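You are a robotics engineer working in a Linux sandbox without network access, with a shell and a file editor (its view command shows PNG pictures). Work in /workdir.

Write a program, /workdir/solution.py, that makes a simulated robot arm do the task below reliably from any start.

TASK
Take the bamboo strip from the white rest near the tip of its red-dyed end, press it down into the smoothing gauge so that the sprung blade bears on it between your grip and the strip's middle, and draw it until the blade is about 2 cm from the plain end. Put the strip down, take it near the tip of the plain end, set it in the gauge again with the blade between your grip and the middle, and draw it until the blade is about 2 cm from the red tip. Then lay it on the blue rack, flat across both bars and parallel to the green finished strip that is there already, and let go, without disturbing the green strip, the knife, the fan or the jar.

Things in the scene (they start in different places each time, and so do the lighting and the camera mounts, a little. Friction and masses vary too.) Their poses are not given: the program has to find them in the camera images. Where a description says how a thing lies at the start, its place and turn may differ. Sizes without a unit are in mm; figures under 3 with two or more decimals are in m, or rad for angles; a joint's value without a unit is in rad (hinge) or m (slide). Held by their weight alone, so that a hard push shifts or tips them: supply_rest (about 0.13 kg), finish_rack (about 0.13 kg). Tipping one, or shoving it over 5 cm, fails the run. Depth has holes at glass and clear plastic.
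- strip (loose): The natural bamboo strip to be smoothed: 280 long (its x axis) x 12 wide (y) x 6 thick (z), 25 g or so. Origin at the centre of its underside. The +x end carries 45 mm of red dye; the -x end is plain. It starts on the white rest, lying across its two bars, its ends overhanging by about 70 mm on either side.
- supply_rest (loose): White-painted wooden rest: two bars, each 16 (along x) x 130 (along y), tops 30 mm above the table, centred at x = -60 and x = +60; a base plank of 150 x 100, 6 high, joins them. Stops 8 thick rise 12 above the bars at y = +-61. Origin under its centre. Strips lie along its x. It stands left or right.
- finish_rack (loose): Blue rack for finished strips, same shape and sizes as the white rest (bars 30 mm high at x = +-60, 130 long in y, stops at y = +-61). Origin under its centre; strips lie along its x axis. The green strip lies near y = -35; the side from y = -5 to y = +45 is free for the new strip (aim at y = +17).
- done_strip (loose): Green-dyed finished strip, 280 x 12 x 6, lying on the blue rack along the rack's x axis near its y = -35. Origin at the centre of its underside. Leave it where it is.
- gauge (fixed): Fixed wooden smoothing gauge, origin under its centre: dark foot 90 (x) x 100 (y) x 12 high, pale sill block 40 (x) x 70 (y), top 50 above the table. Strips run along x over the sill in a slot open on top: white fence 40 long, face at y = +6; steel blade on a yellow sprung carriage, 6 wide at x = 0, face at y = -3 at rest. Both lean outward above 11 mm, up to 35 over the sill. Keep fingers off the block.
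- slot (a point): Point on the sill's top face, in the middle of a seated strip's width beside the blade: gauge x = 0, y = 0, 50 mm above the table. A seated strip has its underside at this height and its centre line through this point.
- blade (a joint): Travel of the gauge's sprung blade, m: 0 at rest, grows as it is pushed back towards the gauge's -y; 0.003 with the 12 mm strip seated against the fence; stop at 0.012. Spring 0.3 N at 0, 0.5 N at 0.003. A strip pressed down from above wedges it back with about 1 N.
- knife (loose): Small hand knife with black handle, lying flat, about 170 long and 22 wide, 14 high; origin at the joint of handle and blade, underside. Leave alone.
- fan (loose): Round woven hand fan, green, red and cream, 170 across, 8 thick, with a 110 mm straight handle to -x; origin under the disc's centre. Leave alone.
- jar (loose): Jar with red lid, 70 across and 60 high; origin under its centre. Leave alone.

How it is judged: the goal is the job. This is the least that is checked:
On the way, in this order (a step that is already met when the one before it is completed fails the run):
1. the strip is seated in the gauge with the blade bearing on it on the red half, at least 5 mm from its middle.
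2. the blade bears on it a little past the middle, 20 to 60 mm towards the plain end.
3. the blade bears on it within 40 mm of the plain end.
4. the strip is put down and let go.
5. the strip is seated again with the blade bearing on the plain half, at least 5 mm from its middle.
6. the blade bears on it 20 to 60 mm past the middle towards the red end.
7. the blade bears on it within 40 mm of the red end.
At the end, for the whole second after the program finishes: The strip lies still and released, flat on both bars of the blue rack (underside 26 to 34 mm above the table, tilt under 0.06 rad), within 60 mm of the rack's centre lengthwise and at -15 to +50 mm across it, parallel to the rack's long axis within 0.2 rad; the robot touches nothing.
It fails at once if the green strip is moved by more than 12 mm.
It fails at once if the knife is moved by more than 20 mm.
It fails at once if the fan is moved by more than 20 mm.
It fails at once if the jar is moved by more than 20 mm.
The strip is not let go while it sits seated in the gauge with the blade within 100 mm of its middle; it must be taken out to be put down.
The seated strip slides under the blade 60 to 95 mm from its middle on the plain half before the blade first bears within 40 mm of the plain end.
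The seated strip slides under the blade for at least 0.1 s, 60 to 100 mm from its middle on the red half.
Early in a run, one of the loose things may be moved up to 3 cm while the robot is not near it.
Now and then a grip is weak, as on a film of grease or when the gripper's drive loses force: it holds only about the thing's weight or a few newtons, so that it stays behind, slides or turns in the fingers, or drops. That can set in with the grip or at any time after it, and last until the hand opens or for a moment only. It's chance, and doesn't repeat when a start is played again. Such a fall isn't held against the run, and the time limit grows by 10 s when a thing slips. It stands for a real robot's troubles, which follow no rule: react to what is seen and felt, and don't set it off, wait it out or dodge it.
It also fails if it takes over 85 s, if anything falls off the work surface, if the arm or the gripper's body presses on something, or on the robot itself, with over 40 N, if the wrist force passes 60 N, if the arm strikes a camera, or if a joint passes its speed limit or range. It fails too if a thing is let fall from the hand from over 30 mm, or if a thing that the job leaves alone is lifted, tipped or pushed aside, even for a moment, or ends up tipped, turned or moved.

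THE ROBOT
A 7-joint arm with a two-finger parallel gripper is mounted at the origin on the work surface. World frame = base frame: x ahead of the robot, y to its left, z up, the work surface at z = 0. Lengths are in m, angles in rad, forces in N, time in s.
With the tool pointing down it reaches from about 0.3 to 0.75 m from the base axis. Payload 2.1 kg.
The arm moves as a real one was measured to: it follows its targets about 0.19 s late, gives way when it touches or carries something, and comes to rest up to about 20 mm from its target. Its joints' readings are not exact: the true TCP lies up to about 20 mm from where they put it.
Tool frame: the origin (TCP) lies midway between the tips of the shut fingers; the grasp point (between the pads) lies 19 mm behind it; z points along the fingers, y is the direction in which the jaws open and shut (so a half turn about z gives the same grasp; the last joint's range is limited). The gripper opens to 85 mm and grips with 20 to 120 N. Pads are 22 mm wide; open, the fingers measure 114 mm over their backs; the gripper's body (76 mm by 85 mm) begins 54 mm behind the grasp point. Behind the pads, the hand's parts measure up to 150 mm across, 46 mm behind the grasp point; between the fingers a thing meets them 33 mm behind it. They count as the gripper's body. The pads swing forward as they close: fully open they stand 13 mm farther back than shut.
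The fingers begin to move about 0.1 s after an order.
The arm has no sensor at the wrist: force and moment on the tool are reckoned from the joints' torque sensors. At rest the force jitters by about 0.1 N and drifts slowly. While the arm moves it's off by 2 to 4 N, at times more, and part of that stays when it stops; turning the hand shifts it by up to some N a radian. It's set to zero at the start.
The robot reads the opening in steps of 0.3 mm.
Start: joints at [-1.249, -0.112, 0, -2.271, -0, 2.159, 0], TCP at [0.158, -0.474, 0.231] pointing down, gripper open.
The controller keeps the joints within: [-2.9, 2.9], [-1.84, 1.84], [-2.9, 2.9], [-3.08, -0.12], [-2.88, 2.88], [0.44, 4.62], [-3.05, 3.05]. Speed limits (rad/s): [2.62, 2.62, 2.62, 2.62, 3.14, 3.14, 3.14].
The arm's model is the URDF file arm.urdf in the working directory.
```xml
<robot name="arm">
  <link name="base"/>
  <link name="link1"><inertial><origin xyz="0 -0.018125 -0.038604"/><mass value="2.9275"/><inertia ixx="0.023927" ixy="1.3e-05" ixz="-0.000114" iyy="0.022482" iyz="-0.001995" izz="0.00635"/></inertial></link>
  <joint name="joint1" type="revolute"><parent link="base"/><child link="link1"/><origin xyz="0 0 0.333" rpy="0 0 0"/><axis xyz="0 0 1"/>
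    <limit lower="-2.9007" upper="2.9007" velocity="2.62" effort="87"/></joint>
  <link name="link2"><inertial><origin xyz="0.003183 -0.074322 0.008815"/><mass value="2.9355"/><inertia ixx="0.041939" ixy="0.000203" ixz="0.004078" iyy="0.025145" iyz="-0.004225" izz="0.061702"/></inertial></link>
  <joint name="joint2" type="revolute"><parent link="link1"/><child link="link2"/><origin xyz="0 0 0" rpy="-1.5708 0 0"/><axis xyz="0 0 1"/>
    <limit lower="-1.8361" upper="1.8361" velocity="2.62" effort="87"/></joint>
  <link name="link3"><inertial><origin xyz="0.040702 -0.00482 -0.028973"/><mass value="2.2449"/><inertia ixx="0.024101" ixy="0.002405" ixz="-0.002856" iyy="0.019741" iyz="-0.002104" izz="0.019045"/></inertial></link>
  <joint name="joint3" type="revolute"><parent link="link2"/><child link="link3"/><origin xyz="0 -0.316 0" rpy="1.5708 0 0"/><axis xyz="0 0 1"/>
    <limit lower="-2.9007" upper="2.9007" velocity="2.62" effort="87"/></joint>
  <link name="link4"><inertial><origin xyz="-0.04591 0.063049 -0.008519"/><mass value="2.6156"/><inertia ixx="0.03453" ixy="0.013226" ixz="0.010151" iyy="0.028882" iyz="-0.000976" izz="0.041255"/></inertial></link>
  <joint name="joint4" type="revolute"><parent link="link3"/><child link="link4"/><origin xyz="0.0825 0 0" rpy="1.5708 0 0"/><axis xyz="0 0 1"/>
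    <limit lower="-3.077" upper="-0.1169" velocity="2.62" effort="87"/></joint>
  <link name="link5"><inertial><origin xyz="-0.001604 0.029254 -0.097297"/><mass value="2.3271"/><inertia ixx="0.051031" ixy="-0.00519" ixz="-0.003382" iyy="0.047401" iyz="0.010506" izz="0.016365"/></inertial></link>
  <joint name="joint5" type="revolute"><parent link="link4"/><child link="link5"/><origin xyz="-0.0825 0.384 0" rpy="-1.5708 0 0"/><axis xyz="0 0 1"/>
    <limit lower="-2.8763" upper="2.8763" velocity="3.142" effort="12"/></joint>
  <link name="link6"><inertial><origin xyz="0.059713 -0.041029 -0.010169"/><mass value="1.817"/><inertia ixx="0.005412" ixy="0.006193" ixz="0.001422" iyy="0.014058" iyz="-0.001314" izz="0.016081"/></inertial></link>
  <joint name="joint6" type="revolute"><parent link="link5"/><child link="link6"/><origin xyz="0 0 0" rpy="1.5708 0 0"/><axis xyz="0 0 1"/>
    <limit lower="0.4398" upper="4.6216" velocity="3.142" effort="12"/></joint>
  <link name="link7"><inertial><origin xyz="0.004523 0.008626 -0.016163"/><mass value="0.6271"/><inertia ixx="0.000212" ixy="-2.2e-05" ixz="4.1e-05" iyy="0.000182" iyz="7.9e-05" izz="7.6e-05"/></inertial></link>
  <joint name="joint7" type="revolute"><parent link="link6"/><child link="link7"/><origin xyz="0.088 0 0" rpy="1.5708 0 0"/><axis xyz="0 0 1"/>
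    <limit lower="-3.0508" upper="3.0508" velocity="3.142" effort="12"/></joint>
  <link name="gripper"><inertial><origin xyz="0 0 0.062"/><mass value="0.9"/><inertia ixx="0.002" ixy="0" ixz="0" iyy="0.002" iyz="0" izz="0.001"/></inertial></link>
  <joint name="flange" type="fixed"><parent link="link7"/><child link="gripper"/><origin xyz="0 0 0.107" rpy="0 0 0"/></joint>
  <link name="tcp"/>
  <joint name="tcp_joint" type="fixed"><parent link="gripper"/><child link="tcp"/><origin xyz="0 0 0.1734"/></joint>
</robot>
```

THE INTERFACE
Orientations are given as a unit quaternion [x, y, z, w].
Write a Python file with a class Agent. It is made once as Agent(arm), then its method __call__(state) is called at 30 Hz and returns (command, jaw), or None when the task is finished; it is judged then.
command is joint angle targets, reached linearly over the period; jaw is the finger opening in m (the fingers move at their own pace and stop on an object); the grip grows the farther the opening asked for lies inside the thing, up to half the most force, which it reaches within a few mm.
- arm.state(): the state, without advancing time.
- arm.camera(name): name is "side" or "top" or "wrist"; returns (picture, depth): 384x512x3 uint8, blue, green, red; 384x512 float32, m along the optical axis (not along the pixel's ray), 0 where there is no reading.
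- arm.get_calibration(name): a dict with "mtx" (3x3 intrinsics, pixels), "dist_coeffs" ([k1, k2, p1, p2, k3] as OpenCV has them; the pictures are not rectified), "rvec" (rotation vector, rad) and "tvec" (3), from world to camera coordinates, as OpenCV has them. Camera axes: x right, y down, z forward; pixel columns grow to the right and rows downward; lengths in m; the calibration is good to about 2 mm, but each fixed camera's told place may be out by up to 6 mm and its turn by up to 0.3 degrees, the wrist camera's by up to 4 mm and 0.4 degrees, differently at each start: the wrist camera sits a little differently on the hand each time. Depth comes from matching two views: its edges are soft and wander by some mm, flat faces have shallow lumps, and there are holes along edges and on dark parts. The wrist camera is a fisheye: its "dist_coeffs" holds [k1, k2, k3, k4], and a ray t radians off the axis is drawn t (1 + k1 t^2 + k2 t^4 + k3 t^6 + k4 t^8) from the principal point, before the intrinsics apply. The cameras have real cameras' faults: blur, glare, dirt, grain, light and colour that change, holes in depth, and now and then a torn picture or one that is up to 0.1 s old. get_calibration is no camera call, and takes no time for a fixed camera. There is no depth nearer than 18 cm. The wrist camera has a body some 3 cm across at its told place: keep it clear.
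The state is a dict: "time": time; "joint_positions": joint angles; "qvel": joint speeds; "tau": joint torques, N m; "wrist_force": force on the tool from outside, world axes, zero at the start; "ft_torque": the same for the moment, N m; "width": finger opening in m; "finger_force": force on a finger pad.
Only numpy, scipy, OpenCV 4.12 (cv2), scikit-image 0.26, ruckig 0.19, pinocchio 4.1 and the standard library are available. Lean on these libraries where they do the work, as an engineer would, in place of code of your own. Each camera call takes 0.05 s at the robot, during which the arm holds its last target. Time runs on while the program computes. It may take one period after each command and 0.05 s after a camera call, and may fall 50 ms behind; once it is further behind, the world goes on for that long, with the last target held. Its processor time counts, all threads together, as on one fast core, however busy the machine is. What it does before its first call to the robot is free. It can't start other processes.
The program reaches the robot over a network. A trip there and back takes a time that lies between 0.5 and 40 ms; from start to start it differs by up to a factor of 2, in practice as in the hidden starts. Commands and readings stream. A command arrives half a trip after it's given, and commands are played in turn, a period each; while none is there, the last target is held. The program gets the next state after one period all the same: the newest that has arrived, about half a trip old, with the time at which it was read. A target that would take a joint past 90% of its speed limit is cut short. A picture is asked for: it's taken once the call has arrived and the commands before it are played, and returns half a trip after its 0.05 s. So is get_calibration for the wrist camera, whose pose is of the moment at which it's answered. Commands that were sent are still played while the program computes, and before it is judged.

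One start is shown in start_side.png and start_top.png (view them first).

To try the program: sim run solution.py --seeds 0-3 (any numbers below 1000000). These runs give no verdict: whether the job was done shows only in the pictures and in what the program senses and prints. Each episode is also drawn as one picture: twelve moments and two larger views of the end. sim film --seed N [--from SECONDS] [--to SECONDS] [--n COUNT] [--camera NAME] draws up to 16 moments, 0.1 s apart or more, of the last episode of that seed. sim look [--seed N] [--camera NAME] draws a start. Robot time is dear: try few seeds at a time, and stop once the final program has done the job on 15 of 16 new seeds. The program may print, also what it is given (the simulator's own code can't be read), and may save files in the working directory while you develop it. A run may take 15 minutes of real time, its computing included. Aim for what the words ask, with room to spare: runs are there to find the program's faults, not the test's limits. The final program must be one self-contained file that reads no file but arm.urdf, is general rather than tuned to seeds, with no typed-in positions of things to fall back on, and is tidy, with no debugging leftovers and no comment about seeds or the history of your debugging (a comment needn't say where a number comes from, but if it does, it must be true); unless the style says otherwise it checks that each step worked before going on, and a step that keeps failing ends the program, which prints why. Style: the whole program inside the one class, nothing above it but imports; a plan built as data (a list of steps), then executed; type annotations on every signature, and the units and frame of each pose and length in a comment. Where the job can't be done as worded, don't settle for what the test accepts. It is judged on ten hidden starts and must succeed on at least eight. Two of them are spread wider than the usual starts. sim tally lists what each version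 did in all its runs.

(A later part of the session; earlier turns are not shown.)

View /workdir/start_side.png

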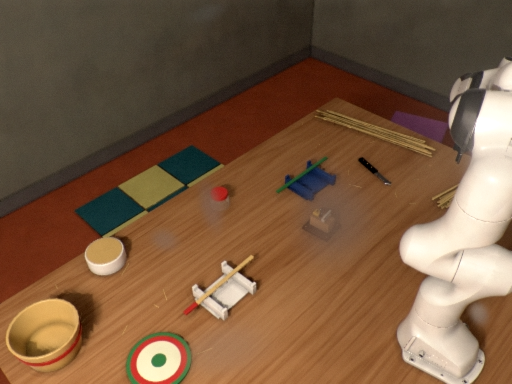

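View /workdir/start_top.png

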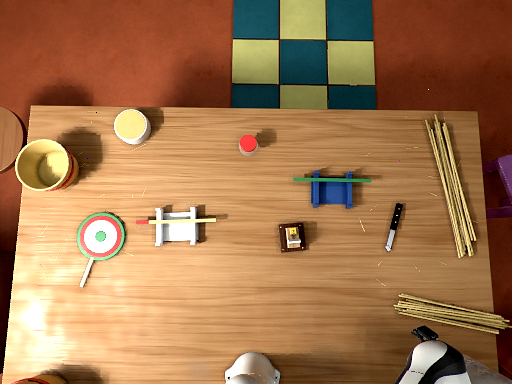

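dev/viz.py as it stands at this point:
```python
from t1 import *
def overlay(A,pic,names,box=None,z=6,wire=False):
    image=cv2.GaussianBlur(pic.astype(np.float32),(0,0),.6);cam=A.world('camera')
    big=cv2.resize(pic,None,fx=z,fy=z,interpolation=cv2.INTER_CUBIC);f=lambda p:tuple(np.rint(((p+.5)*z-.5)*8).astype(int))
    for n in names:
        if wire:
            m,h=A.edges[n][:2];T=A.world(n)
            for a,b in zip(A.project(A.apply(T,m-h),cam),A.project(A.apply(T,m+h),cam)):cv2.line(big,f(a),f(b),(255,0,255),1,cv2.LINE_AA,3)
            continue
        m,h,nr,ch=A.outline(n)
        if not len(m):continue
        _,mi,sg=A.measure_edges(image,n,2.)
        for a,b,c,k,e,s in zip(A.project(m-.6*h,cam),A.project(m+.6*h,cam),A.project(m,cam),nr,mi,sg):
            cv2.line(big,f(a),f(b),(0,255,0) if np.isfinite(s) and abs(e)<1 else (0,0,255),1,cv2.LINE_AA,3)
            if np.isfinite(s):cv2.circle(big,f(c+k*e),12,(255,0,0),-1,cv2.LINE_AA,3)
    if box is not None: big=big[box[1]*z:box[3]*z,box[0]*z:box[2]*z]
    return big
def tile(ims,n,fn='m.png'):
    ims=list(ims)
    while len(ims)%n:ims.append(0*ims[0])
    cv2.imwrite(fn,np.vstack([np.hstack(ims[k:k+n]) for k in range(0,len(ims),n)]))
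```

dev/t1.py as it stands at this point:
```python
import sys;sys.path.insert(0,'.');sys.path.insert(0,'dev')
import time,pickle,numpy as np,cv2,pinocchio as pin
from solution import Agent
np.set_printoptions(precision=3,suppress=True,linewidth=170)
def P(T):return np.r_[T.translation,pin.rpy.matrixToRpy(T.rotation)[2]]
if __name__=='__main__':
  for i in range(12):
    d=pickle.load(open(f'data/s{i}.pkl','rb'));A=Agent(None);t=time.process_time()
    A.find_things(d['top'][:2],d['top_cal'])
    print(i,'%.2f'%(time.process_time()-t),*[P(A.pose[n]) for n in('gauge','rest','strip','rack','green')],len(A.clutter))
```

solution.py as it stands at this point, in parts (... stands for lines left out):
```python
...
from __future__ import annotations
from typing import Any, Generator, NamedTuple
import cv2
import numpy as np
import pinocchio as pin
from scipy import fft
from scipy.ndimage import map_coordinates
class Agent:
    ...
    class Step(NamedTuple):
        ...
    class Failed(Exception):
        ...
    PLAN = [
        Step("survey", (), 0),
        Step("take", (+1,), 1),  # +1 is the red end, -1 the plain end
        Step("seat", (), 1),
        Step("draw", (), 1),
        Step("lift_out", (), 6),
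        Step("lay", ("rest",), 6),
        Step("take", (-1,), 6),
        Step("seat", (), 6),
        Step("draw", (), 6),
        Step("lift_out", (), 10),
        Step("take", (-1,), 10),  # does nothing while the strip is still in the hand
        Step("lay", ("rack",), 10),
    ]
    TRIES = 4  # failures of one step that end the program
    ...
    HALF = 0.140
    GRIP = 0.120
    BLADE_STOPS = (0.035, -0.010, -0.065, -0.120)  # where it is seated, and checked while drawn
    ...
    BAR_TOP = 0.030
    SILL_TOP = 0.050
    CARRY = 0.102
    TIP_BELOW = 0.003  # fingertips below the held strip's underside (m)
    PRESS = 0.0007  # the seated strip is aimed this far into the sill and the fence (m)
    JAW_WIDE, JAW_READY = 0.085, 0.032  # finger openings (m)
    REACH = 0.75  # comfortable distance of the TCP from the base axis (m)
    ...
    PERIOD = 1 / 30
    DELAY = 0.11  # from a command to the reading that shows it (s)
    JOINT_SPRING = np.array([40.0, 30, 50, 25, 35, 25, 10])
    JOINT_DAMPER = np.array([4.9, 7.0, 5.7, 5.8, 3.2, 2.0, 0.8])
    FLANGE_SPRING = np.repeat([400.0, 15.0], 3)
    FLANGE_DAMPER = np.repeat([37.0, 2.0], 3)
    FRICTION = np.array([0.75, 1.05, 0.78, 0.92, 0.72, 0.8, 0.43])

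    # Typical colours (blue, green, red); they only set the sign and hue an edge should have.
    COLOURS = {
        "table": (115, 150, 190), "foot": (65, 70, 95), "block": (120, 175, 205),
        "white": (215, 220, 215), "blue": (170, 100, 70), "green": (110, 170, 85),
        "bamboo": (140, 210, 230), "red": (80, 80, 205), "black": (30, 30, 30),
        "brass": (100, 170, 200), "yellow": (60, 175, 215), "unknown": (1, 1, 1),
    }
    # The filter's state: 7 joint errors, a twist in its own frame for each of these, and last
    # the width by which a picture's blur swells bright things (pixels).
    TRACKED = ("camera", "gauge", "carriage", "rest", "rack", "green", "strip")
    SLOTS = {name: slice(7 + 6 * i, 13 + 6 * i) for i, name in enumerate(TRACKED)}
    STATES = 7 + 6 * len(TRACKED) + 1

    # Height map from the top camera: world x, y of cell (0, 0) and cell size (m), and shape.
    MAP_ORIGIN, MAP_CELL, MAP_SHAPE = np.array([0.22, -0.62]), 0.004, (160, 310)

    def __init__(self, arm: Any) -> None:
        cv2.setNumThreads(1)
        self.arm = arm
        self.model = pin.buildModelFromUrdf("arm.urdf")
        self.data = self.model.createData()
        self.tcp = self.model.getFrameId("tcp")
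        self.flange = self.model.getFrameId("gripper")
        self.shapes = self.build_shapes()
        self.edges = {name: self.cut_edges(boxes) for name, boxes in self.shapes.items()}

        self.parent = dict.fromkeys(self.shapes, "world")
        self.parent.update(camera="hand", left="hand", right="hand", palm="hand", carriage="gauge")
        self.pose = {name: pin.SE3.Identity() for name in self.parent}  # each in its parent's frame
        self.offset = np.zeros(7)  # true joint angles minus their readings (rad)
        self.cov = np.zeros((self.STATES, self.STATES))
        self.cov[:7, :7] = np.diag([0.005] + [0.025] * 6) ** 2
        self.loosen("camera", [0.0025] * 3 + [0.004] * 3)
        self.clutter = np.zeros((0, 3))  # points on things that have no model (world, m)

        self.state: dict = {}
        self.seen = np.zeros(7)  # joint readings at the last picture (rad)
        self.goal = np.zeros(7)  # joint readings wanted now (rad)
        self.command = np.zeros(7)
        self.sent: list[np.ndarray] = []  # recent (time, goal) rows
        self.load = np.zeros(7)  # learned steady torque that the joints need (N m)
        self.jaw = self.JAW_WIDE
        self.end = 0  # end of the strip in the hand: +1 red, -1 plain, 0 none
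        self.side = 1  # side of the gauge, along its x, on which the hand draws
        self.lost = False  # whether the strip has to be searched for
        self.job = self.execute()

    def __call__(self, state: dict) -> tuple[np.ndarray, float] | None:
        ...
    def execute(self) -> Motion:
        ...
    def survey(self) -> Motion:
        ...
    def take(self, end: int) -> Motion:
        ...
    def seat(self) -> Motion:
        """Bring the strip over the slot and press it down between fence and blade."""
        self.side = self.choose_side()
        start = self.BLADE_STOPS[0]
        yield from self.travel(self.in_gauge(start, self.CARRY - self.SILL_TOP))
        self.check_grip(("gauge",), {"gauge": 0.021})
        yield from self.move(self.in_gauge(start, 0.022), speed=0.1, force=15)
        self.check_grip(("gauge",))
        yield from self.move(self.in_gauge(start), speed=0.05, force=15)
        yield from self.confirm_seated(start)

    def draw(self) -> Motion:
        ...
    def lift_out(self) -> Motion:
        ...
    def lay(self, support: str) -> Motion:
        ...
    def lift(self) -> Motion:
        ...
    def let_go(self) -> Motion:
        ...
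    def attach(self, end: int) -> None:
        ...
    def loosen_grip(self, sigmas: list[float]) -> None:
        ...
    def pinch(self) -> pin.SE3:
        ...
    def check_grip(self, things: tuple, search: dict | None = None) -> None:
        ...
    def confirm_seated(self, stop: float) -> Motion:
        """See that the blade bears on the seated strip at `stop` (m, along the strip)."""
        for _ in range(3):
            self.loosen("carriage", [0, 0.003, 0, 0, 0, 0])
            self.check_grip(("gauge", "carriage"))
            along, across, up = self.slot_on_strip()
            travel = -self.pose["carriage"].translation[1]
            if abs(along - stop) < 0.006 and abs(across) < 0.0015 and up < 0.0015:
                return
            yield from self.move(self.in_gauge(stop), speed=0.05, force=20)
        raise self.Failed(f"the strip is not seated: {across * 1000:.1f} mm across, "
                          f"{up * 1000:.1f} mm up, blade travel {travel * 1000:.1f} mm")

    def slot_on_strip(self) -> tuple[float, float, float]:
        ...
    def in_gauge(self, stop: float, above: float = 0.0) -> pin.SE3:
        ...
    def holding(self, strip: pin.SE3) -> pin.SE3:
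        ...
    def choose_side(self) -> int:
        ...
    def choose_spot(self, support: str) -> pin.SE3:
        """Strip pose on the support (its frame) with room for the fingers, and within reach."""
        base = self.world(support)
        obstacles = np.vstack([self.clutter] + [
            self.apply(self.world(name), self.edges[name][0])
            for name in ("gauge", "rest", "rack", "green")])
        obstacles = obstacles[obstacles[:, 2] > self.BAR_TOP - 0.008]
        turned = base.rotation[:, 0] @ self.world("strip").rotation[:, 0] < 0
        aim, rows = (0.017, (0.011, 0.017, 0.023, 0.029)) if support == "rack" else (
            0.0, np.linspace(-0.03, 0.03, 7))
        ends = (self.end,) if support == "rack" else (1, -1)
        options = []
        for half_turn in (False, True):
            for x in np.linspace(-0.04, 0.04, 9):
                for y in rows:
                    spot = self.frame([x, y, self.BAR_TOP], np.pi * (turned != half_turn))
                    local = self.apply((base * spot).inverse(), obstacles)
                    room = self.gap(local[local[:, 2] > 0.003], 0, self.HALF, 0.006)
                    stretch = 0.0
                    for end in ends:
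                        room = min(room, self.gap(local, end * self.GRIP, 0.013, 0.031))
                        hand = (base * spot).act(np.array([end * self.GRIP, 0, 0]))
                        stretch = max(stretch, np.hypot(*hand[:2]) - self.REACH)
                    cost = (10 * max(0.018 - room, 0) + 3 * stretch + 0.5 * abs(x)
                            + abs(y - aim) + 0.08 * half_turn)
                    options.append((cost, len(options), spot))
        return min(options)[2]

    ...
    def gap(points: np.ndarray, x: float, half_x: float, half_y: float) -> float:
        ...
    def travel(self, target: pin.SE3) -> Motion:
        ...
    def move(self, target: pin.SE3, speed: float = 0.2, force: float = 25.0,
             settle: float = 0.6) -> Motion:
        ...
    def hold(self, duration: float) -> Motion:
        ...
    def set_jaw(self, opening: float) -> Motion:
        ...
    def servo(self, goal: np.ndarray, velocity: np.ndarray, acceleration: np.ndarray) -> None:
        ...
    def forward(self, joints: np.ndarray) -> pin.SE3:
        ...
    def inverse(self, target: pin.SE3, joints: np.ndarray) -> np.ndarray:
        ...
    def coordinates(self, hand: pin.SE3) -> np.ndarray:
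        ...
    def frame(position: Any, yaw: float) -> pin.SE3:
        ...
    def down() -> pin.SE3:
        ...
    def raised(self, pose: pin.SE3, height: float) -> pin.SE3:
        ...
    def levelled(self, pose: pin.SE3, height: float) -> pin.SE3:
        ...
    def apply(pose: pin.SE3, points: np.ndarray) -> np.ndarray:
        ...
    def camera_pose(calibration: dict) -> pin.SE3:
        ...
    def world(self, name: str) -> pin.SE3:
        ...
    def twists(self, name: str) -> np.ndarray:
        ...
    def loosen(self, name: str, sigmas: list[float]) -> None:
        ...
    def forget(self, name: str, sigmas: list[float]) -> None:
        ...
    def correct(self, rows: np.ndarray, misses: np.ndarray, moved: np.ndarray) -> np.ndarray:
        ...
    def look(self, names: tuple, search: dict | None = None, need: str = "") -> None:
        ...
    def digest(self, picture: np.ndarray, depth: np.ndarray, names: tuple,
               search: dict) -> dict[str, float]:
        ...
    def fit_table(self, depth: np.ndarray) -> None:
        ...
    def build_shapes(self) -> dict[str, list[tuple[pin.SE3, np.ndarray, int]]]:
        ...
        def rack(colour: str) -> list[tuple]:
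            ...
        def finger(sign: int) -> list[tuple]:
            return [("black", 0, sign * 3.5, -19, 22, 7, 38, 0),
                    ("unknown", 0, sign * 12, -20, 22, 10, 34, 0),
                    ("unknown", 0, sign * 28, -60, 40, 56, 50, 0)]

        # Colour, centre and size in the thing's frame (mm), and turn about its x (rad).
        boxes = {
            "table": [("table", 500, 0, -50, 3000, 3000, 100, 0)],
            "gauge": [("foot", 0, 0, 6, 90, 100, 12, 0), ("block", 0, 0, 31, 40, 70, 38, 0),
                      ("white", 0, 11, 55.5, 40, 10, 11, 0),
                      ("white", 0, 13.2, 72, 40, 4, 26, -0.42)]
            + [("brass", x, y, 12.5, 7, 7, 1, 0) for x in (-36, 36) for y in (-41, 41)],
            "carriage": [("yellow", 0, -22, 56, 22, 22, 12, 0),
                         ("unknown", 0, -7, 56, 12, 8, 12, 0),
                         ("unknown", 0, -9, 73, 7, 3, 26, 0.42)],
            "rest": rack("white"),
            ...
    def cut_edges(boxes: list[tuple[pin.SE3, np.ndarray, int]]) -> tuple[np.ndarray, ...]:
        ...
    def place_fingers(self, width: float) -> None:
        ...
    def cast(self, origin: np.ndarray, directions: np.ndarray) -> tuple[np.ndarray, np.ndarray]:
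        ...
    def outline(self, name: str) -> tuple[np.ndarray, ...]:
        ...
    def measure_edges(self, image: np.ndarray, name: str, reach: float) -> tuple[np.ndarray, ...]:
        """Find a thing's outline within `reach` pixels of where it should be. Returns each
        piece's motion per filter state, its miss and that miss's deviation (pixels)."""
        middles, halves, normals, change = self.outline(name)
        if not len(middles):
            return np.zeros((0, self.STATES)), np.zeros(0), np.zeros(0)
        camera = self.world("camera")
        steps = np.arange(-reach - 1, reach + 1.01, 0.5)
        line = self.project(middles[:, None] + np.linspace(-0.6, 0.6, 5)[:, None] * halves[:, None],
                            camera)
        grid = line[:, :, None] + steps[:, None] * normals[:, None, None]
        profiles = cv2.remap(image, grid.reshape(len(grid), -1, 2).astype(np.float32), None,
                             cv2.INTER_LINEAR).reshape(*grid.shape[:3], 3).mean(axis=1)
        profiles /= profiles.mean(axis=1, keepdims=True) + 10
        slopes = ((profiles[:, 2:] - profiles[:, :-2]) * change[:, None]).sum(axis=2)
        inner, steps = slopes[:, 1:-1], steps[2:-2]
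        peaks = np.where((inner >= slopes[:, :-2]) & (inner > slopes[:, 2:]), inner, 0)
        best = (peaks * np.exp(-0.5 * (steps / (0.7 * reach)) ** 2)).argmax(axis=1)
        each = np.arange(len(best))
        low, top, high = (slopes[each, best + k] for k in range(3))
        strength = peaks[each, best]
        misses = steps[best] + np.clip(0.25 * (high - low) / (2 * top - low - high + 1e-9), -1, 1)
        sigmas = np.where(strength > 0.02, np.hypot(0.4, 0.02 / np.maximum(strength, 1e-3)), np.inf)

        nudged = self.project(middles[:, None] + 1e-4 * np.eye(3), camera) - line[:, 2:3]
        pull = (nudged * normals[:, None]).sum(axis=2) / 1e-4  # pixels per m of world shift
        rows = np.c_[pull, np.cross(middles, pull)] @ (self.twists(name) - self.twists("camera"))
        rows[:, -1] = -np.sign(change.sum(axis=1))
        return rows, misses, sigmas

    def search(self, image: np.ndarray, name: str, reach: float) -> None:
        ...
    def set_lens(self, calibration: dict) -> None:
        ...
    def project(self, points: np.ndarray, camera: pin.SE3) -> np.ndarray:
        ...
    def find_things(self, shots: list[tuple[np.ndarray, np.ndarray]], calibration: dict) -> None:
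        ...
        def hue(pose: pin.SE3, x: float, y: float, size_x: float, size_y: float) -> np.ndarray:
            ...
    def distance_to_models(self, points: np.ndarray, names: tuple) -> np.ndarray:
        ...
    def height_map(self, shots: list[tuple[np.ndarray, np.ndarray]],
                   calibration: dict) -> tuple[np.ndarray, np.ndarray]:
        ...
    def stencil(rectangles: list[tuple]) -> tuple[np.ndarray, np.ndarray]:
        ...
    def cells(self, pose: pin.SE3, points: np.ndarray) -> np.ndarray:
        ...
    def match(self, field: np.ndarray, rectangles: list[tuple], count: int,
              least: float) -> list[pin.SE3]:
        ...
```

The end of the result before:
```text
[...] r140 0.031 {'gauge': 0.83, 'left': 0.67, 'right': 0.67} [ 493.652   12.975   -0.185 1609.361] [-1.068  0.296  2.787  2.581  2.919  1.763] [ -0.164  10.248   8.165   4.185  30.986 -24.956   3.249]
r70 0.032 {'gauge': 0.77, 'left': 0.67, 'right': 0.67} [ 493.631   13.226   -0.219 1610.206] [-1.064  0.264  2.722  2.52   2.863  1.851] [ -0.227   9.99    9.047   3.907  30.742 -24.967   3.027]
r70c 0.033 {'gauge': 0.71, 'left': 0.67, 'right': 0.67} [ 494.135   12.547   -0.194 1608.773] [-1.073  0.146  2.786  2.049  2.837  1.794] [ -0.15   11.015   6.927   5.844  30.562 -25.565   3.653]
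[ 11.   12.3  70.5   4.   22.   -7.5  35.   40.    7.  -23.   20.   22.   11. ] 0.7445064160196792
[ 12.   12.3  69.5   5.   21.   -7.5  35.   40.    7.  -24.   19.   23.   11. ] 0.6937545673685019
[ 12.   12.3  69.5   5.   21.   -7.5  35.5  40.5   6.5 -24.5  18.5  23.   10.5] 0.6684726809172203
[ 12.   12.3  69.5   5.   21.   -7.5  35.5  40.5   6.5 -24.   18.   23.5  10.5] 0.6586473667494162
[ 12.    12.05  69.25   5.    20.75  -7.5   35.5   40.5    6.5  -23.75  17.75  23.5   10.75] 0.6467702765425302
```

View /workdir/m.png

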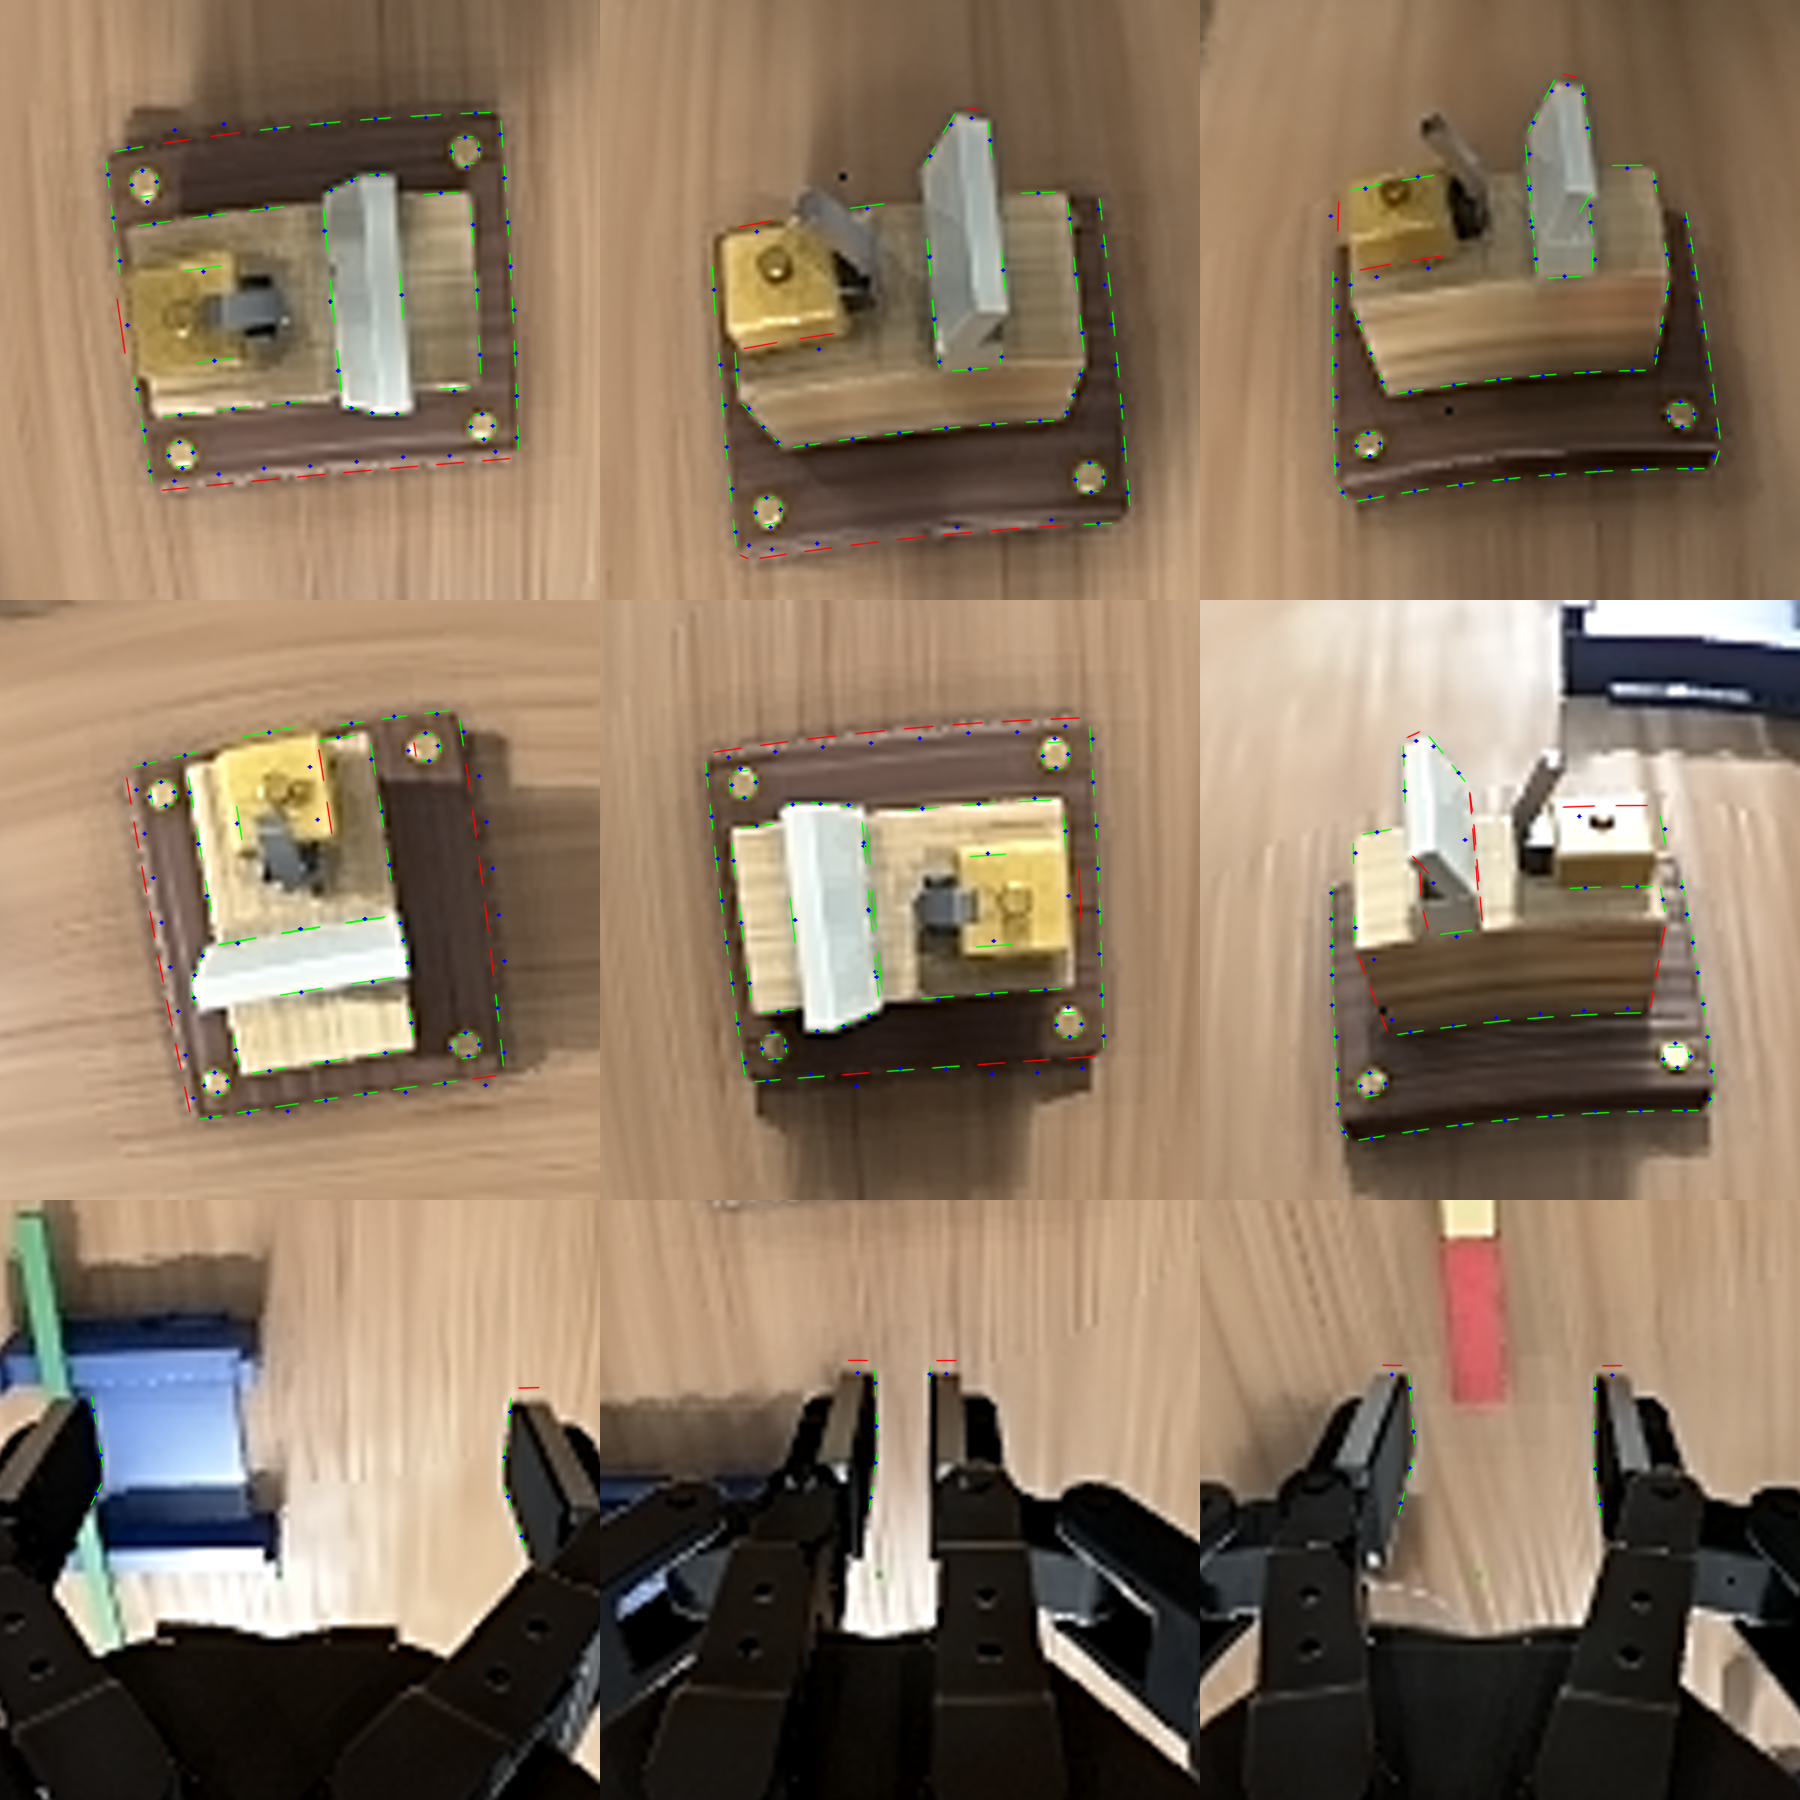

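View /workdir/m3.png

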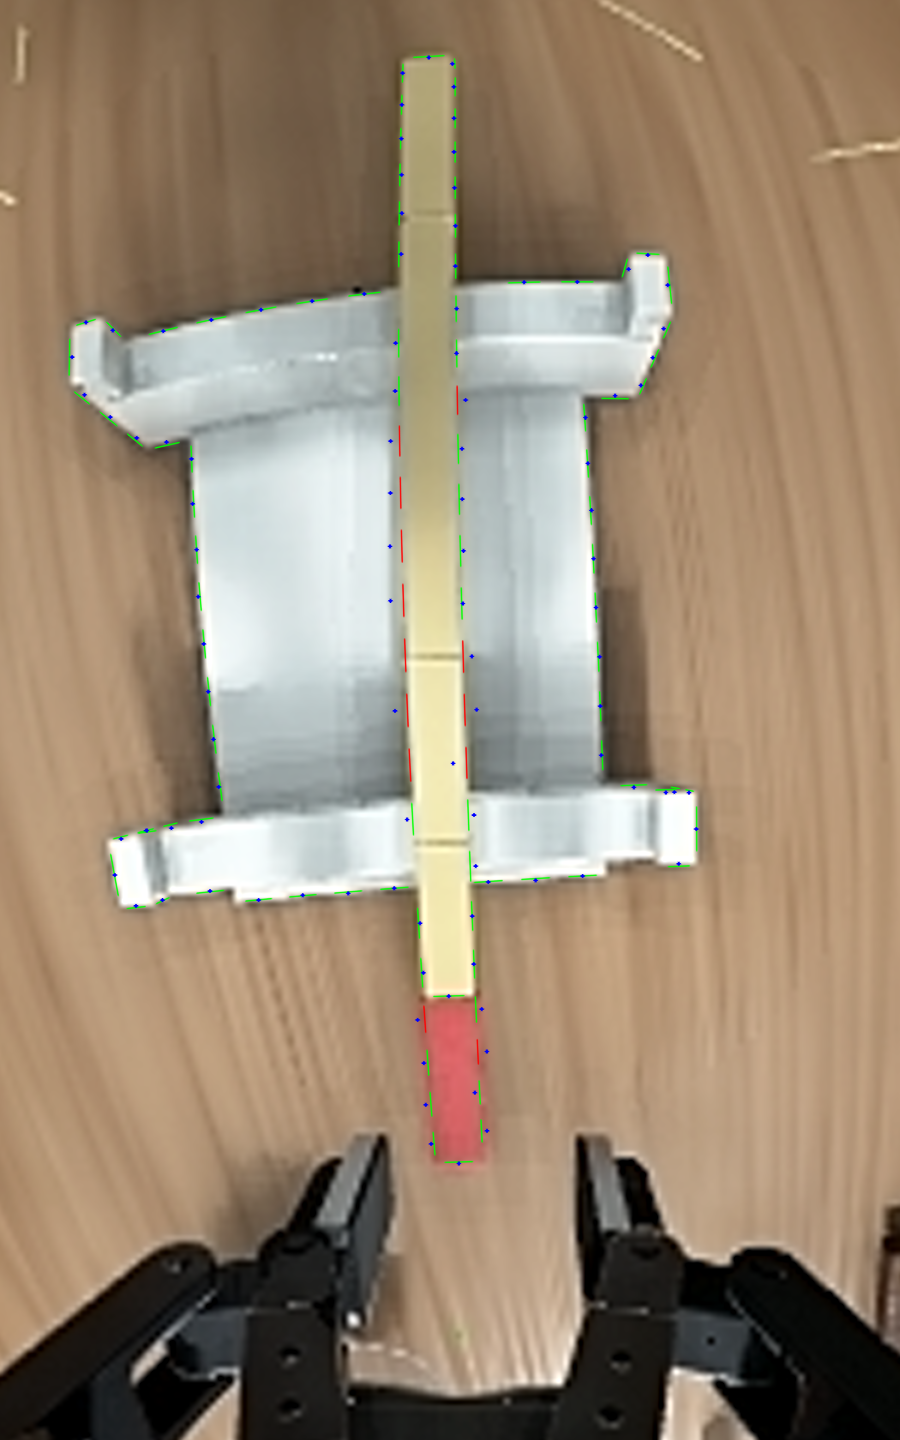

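```bash
cd /workdir; python3 - <<'E'
s=open('solution.py').read()
def rep(a,b):
    global s
    assert s.count(a)==1,a
    s=s.replace(a,b)
a=s.index('                      ("white", 0, 11, 55.5');b=s.index('            "rest": rack("white")')
s=s[:a]+'''                      ("white", 0, 12, 55.5, 40, 12, 11, 0),
                      ("white", 0, 12.1, 69.2, 40, 5, 20.5, -0.375),
                      ("unknown", 0, -24, 56, 22, 26, 12, 0), ("unknown", 0, -9, 56, 12, 6, 12, 0),
                      ("unknown", 0, -12, 73, 7, 4, 26, 0.4)]
            + [("brass", x, y, 12.5, 6.5, 6.5, 1, 0) for x in (-35.5, 35.5) for y in (-40.5, 40.5)],
'''+s[b:]
rep(', carriage="gauge"','');rep('"gauge", "carriage", "rest"','"gauge", "rest"');rep(' "yellow": (60, 175, 215),','')
rep('''            self.loosen("carriage", [0, 0.003, 0, 0, 0, 0])
            self.check_grip(("gauge", "carriage"))''','''            self.check_grip(("gauge",))''')
rep('''            travel = -self.pose["carriage"].translation[1]
''','');rep(', blade travel {travel * 1000:.1f} mm','')
a=s.index('        profiles /= profiles.mean');b=s.index('        nudged = ')
s=s[:a]+'''        level = profiles.mean(axis=1, keepdims=True) + 10
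        rises = profiles[:, 2:] - profiles[:, :-2]
        # The right change of colour tells the edge; brightness, which is sharper, then places it.
        rough, strength = self.peak((rises / level * change[:, None]).sum(axis=2), steps[1:-1],
                                    0.0, 0.7 * reach)
        luma = rises @ self.LUMA / (level @ self.LUMA)
        fine, contrast = self.peak(np.abs(luma), steps[1:-1], rough[:, None], 1.2)
        sharp = (contrast > 0.03) & (np.abs(fine - rough) < 1.8)
        misses = np.where(sharp, fine, rough)
        sigmas = np.where(sharp, np.hypot(0.35, 0.02 / (contrast + 1e-6)), 1.2)
        sigmas[strength < 0.015] = np.inf
        polarity = np.sign(luma[np.arange(len(luma)), np.abs(steps[1:-1] - fine[:, None]).argmin(1)])

'''+s[b:]
rep('''        rows[:, -1] = -np.sign(change.sum(axis=1))
        return rows, misses, sigmas
''','''        rows[:, -1] = -polarity * sharp
        return rows, misses, sigmas

    @staticmethod
    def peak(curves: np.ndarray, steps: np.ndarray, near: Any,
             spread: float) -> tuple[np.ndarray, np.ndarray]:
        """Place (pixels) and height of each curve's best peak, favouring those close to `near`."""
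        inner = curves[:, 1:-1]
        peaks = np.where((inner >= curves[:, :-2]) & (inner > curves[:, 2:]), inner, 0)
        best = (peaks * np.exp(-0.5 * ((steps[1:-1] - near) / spread) ** 2)).argmax(axis=1)
        each = np.arange(len(best))
        low, top, high = (curves[each, best + k] for k in range(3))
        between = np.clip(0.5 * (high - low) / (2 * top - low - high + 1e-9), -0.5, 0.5)
        return steps[best + 1] + between * (steps[1] - steps[0]), peaks[each, best]
''')
rep("    # The filter's state:","    LUMA = np.array([0.114, 0.587, 0.299])\n    # The filter's state:")
open('solution.py','w').write(s)
E
cat > dev/t4.py <<'E'
from viz import *
ims=[]
for i in range(12):
    d=pickle.load(open(f'data/s{i}.pkl','rb'));A=Agent(None)
    A.seen=d['state']['joint_positions'];A.set_lens(d['wrist_cal']);A.pose['camera']=A.forward(A.seen).inverse()*A.camera_pose(d['wrist_cal']);c0=A.pose['camera'];A.place_fingers(d['state']['width'])
    pic=d['wrist'][0][0];im=cv2.GaussianBlur(pic.astype(np.float32),(0,0),.6)
    print(i,[A.measure_edges(im,n,6.)[1].round(1) for n in('left','right')])
    ims.append(overlay(A,pic,('left','right'),(190,195,305,255),z=5))
    A.cov[7:13,7:13]*=2
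    for k in range(3):A.digest(*d['wrist'][k],('left','right'),{})
    print('      ',(A.pose['camera'].translation-c0.translation)*1e3)
tile(ims,3)
E
OMP_NUM_THREADS=1 python3 dev/t4.py
```

View /workdir/m.png

```text
0 [array([ 0.2,  0.2, -4. ,  2. ,  1.6]), array([-2. , -2. , -3.7, -1.3, -1.5])]
       [-2.53   2.059  2.575]
1 [array([-2.7, -2.2, -3.2, -1. , -1.3]), array([ 1.1,  1.1, -3.5,  1.9,  1.6])]
       [-2.215 -1.771  1.984]
2 [array([ 0.4,  0.5, -4. ,  1.7,  1.5]), array([-1.1, -1. , -4. , -0.1, -0.4])]
       [-3.755  1.194  0.58 ]
3 [array([-0.7, -0.6, -2.1,  0.2,  0.1]), array([-1.1, -1.2, -2.6, -1. , -1. ])]
       [-0.256  0.821  2.395]
4 [array([ 0.9,  0.8, -0.1,  0.1,  0.1]), array([-0.1, -0.5, -0.3, -1. , -0.9])]
       [-0.163  0.974 -1.69 ]
5 [array([ 1.2,  1. ,  1. , -0.4, -0.3]), array([-1.1, -1.6,  0.4, -2.1, -2.1])]
       [ 1.873  1.6   -0.681]
6 [array([-0.1,  0. , -3.1,  1.2,  0.9]), array([-2.2, -2.3, -2.9, -1.8, -1.8])]
       [-0.801  1.914  3.428]
7 [array([-1.1, -1. , -2.7, -0.3, -0.5]), array([-0.1, -0.1, -2.6,  0.1,  0.1])]
       [-1.124 -0.187  1.643]
8 [array([-1.2, -1.3, -3. , -0.5, -0.7]), array([-0. ,  0.1, -3.3,  0.8,  0.5])]
       [-1.726 -0.638  1.967]
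9 [array([ 0.8,  0.9, -2.1,  1.3,  1.2]), array([-2.1, -2.1, -2.6, -1.9, -1.9])]
       [-0.712  2.11   1.722]
10 [array([-1.5, -1.5, -3. , -0.5, -0.6]), array([ 1.7,  1.4, -2.7,  2. ,  1.8])]
       [-3.057 -1.526 -0.7  ]
11 [array([ 0.9,  1.1, -3.2,  2.1,  2. ]), array([-1.3, -1.7, -3.8, -0.6, -0.9])]
       [-3.435  1.619 -0.157]
```

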